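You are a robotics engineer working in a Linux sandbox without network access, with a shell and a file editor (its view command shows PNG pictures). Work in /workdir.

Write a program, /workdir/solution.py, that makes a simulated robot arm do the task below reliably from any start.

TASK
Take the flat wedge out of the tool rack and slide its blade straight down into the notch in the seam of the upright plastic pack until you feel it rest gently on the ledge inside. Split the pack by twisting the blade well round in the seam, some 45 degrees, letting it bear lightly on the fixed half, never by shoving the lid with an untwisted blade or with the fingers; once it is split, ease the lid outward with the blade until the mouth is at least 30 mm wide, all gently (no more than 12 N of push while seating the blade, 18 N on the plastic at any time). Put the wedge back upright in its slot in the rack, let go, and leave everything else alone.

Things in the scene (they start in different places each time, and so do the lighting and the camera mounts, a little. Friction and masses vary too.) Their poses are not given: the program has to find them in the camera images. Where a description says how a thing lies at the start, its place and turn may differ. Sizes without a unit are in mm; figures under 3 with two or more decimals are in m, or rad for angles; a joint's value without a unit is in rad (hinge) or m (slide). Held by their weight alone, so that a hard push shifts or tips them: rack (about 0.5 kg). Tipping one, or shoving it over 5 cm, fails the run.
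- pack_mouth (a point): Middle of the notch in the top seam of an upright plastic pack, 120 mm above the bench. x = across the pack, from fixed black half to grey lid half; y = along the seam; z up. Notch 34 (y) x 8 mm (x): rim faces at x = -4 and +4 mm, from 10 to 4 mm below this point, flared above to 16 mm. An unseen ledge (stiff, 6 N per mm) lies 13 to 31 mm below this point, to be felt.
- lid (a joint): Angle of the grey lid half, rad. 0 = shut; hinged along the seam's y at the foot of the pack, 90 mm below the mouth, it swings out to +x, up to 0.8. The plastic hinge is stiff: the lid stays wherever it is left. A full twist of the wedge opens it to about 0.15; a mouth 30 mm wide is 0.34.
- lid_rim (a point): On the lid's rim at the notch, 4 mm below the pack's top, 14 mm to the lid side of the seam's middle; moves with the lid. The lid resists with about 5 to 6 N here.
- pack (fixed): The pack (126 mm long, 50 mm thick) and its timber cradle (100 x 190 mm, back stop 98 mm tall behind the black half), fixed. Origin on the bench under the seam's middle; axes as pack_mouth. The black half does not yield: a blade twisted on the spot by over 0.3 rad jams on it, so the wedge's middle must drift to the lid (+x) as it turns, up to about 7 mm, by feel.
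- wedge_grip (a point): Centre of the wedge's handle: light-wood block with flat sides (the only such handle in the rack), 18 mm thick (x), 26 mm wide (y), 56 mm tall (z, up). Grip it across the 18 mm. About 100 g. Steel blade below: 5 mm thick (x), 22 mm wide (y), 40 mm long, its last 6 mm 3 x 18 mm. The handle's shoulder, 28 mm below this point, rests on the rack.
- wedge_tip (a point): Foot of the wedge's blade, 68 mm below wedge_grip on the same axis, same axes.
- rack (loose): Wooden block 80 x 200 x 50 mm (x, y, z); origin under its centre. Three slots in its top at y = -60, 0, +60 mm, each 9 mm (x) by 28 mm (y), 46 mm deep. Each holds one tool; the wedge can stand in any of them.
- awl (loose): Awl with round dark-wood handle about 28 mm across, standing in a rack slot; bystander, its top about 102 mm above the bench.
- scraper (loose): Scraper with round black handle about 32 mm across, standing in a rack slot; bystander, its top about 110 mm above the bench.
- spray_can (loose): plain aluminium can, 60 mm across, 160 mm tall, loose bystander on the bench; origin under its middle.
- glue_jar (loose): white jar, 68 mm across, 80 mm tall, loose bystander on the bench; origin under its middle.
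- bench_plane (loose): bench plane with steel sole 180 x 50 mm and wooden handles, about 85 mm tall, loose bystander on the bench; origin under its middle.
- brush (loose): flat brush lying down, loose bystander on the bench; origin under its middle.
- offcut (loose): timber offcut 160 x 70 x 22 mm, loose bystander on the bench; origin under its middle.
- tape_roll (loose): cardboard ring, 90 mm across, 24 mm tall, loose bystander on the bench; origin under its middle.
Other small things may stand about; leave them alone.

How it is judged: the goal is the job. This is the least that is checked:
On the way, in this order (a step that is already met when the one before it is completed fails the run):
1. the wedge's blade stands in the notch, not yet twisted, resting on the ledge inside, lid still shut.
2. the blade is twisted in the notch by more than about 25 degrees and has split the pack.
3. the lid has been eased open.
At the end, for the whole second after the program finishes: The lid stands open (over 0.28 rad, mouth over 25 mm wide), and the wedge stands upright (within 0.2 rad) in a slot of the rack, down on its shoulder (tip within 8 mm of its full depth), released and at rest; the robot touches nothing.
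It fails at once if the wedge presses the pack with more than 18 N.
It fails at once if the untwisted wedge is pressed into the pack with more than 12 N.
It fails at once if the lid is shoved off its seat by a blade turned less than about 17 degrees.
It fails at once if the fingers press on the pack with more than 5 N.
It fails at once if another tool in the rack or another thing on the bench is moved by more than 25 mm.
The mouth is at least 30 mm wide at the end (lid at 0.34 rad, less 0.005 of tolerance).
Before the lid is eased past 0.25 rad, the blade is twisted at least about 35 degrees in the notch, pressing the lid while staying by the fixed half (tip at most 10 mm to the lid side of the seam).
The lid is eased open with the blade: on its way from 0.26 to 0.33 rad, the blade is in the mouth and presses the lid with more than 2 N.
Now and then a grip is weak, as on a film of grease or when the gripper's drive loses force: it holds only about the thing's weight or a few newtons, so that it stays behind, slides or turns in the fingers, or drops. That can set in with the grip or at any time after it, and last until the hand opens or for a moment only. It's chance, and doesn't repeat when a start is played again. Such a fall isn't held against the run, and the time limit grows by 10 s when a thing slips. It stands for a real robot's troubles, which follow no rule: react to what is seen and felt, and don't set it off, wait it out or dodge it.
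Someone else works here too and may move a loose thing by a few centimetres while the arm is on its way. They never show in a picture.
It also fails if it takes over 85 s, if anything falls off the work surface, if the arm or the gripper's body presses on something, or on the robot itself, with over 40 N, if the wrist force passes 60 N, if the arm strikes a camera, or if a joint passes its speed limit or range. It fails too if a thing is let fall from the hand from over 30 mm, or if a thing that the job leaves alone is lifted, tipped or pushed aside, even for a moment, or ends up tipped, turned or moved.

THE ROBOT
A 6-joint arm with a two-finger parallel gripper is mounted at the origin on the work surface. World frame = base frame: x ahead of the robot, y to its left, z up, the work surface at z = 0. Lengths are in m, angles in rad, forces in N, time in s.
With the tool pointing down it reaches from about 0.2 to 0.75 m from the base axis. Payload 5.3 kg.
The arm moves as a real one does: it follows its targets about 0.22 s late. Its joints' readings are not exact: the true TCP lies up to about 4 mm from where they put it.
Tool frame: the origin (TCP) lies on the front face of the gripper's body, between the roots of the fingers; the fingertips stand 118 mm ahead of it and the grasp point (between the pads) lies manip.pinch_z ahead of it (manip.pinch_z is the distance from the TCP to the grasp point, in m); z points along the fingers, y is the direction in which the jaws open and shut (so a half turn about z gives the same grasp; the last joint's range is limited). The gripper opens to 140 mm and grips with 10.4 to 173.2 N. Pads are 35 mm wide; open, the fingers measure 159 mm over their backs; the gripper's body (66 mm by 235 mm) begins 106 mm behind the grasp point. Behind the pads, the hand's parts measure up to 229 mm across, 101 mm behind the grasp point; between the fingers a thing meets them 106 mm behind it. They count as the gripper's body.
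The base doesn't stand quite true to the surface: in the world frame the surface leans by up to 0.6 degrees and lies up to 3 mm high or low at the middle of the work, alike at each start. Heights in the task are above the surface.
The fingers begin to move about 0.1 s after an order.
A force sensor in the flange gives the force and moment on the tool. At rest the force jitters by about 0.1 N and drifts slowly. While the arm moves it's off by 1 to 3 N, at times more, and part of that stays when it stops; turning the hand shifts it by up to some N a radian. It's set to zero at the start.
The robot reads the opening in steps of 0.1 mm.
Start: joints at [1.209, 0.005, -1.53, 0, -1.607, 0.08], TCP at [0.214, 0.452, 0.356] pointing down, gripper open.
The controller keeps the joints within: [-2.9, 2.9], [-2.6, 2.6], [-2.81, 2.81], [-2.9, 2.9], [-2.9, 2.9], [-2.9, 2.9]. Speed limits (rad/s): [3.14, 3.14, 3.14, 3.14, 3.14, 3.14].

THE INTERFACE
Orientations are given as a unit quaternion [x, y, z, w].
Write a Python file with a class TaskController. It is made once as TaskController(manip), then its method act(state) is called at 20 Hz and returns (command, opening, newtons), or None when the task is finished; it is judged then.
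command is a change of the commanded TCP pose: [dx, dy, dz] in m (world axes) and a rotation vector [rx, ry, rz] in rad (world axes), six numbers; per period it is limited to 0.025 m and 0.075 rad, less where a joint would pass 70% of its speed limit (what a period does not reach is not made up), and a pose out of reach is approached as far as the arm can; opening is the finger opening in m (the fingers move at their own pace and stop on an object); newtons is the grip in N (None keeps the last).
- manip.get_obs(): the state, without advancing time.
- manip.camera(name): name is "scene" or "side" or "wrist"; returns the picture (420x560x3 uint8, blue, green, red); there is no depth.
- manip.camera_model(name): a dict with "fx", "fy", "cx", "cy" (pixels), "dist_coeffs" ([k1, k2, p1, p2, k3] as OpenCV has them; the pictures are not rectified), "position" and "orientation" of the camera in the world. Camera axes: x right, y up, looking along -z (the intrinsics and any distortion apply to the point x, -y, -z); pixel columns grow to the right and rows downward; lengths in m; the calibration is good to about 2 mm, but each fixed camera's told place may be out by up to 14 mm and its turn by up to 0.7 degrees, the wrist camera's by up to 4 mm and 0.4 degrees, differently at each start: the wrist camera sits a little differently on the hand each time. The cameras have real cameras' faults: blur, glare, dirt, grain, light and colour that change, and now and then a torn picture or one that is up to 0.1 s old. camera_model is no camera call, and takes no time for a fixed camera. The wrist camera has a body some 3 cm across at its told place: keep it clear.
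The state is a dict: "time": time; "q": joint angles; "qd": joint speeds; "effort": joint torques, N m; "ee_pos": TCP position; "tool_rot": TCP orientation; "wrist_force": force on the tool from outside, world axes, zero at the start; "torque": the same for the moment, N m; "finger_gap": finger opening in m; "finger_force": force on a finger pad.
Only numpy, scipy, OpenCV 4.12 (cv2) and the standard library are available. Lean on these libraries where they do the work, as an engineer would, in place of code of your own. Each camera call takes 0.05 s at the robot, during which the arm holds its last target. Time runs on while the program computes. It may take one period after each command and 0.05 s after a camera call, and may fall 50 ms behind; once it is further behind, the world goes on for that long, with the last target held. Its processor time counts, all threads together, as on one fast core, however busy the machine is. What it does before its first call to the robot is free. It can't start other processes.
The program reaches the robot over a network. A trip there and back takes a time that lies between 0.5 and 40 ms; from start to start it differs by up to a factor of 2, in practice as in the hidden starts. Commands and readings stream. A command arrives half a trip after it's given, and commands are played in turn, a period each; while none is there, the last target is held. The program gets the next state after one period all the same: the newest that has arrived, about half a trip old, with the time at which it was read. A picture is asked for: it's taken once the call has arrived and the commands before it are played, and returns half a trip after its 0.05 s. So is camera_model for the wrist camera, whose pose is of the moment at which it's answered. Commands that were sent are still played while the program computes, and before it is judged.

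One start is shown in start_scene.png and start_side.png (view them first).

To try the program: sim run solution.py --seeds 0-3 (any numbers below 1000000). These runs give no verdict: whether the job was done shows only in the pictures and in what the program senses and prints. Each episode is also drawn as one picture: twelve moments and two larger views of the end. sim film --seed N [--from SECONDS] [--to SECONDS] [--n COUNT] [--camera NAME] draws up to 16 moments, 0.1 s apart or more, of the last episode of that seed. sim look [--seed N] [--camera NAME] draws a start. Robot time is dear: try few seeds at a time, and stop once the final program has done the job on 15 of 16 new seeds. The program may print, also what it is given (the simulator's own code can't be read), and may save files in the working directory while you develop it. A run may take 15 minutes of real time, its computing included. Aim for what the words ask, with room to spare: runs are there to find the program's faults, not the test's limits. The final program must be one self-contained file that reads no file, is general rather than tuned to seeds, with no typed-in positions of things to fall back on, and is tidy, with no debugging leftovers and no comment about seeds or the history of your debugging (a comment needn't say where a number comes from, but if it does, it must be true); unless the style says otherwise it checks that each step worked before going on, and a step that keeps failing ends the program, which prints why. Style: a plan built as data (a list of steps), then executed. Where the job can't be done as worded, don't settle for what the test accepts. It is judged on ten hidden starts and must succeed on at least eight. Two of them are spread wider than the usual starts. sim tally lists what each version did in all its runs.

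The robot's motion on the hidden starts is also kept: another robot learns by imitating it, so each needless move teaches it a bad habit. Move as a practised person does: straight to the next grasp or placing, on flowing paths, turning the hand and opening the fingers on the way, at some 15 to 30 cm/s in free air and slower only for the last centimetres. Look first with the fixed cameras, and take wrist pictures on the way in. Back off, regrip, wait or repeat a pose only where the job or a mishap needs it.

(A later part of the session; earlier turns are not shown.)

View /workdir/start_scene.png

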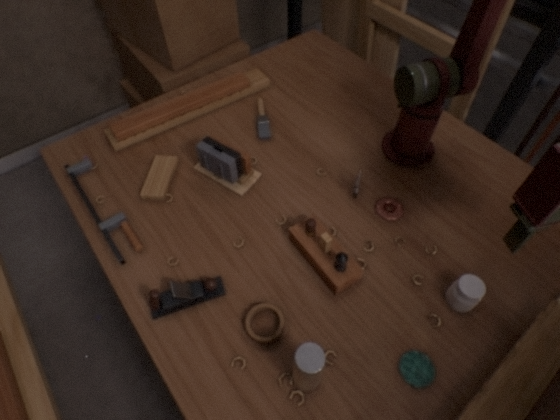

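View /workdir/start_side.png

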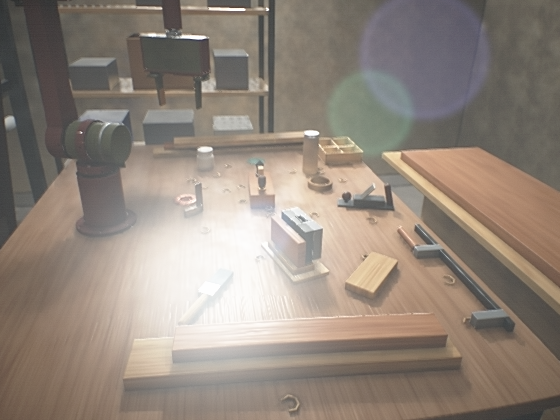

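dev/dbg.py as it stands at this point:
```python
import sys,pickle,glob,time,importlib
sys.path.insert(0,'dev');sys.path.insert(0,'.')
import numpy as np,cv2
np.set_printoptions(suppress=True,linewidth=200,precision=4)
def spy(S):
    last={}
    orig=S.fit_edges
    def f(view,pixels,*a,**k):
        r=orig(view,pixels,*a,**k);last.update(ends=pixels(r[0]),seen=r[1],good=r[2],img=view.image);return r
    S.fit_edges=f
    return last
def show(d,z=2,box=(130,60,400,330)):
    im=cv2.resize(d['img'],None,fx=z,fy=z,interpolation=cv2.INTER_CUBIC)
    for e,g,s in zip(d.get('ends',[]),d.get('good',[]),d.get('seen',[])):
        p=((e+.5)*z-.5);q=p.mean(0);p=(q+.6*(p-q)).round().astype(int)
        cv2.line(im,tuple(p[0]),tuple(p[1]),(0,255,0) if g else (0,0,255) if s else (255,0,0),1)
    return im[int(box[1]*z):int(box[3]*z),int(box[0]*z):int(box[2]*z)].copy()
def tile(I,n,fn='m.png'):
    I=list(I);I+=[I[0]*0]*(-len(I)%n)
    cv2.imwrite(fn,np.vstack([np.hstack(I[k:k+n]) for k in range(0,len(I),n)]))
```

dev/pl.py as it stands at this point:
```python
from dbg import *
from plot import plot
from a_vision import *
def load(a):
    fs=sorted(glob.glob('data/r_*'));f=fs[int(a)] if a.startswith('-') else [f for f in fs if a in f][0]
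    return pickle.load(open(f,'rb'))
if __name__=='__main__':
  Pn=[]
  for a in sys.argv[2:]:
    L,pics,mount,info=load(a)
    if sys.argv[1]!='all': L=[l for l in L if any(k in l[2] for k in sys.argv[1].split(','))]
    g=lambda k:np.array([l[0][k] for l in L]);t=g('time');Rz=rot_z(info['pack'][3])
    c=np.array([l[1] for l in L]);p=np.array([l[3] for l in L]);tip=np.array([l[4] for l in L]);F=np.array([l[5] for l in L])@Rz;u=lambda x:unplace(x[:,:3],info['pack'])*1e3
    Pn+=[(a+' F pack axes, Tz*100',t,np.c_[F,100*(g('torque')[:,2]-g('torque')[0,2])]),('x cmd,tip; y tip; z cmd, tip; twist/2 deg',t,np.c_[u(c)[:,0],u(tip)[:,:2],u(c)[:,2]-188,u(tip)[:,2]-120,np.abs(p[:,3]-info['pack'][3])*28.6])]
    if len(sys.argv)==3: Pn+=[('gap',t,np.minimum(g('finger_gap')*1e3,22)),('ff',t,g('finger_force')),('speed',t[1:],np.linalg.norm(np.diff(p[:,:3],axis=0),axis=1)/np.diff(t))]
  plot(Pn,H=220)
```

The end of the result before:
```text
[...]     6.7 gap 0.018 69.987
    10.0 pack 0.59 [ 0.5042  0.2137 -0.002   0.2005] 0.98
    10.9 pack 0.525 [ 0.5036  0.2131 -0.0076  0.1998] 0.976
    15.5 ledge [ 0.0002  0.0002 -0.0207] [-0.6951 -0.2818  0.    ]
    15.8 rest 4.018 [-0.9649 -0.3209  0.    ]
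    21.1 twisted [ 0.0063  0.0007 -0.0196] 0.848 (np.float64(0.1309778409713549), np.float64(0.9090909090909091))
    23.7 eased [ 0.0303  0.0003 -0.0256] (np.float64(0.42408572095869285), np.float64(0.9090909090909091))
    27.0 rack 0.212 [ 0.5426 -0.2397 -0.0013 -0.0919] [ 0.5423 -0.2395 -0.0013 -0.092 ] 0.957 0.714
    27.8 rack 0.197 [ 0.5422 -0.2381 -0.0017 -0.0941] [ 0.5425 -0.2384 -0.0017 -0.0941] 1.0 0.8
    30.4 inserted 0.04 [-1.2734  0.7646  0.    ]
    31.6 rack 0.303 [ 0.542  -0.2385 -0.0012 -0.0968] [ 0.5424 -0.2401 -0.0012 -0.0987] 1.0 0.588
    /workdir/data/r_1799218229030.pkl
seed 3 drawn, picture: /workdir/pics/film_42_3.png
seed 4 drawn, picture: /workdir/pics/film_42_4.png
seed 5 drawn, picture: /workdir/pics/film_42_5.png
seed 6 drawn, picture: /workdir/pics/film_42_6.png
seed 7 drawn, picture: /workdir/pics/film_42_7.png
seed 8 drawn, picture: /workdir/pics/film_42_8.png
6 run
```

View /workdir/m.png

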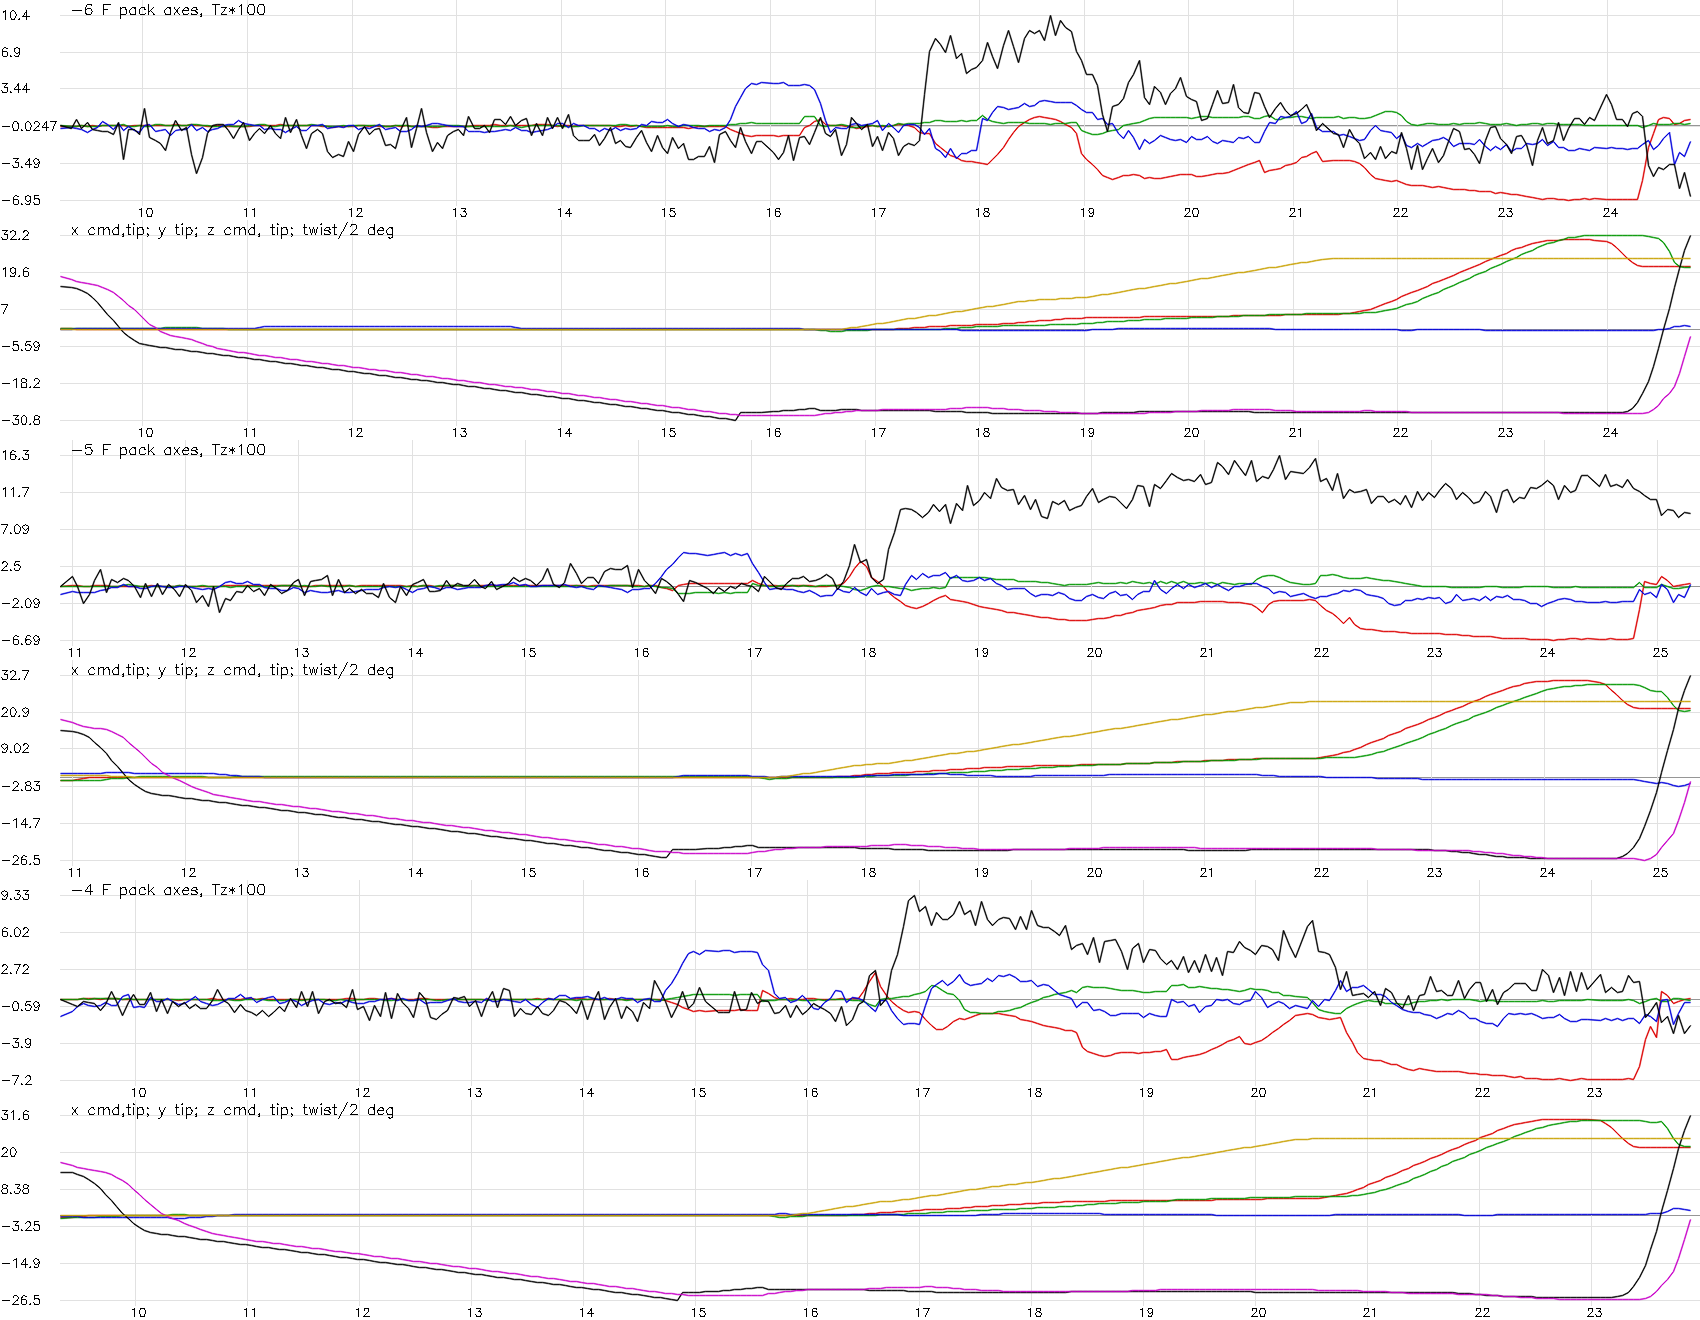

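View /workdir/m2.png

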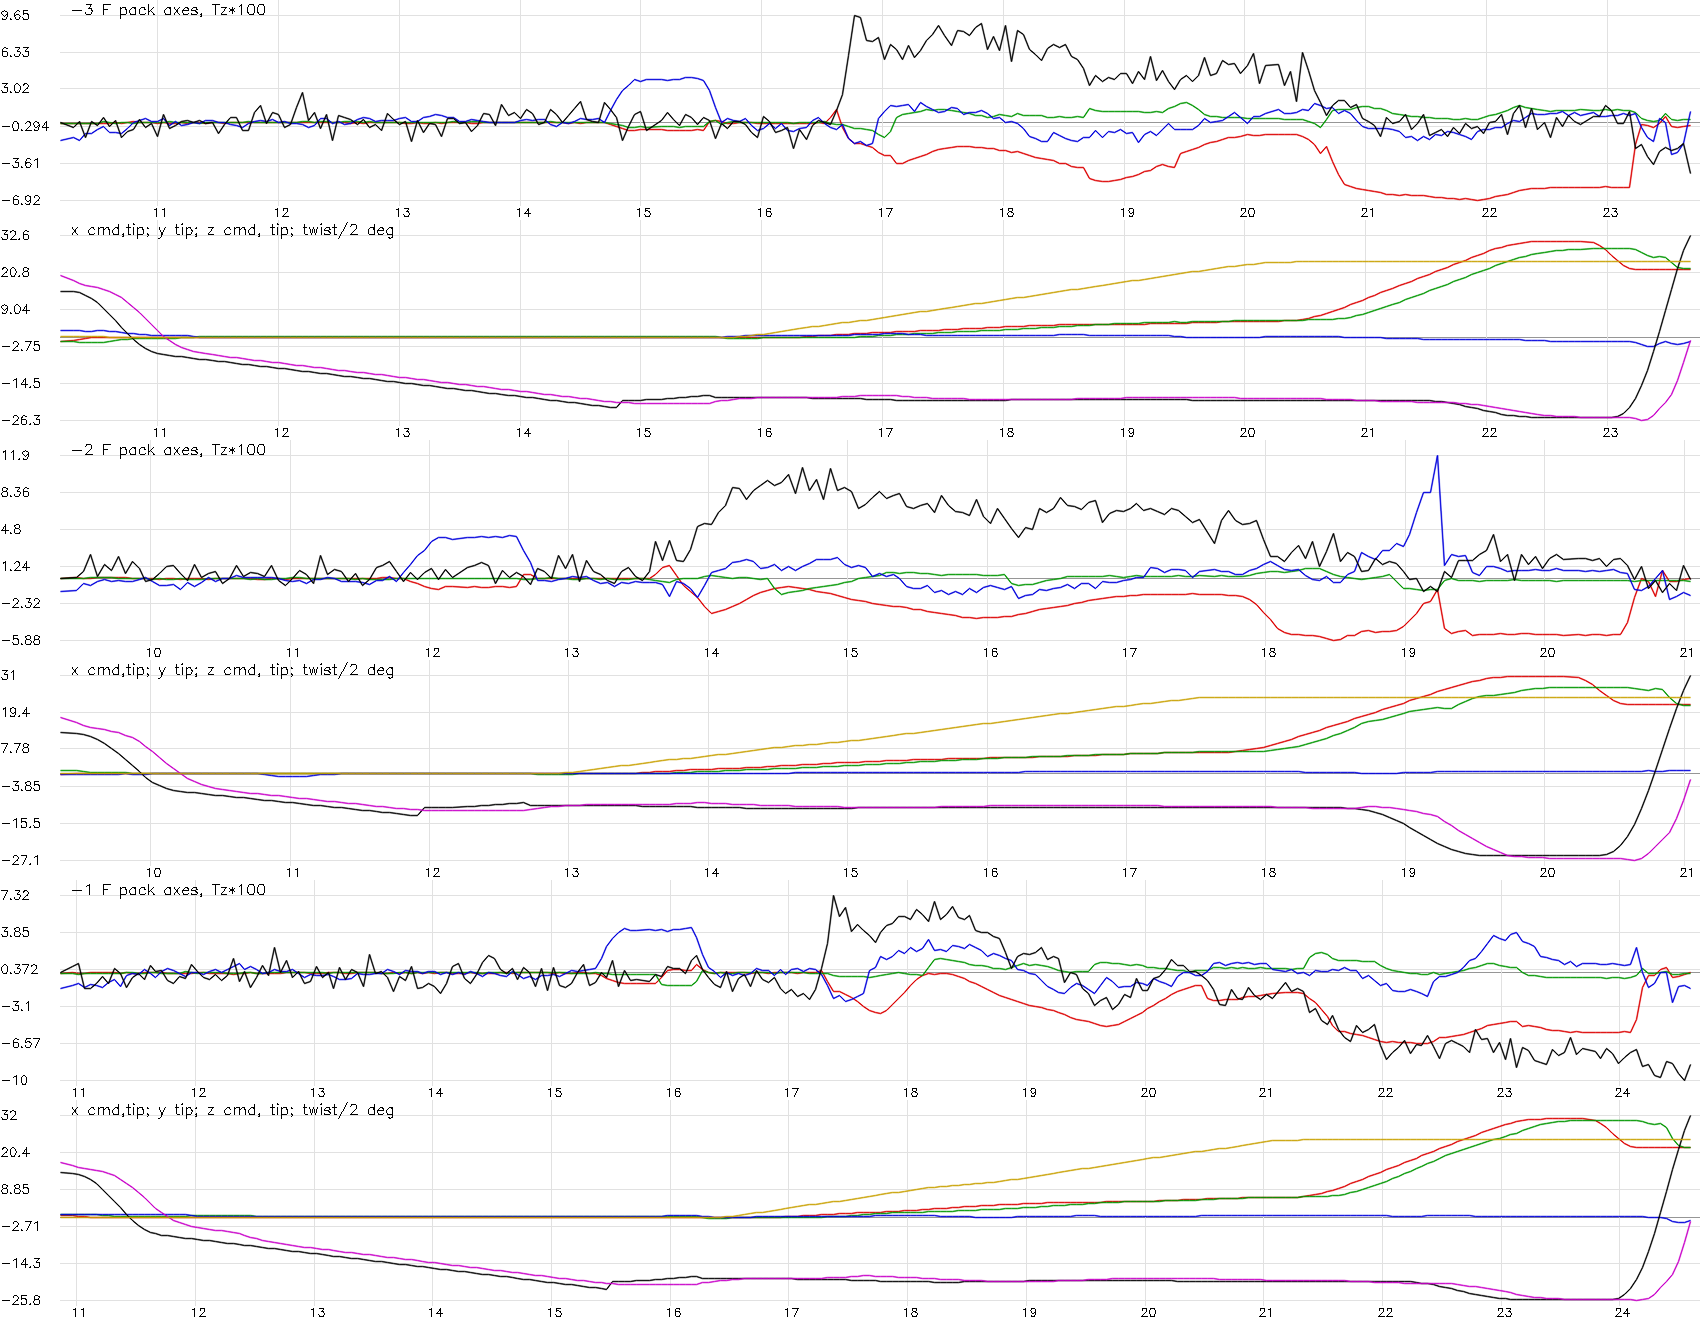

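```bash
cd /workdir; cat > dev/ih.py <<'E'
from dbg import *
from pl import load
I=[]
for a in sys.argv[1:]:
    L,pics,mount,info=load(a)
    P=[p for p in pics if p[0] not in('survey','reach_wedge','let_go')][:9]
    for p in P:
        c=p[2][205:345,208:288].astype('f4');c=np.clip(c*130/c.mean(),0,255).astype('u1')
        I.append(cv2.resize(c,None,fx=2.6,fy=2.2,interpolation=cv2.INTER_CUBIC))
    I+=[I[0]*0]*(9-len(P))
tile(I,9)
E
python3 dev/ih.py -8 -6 -5 -4 -3 -2
```

View /workdir/m.png

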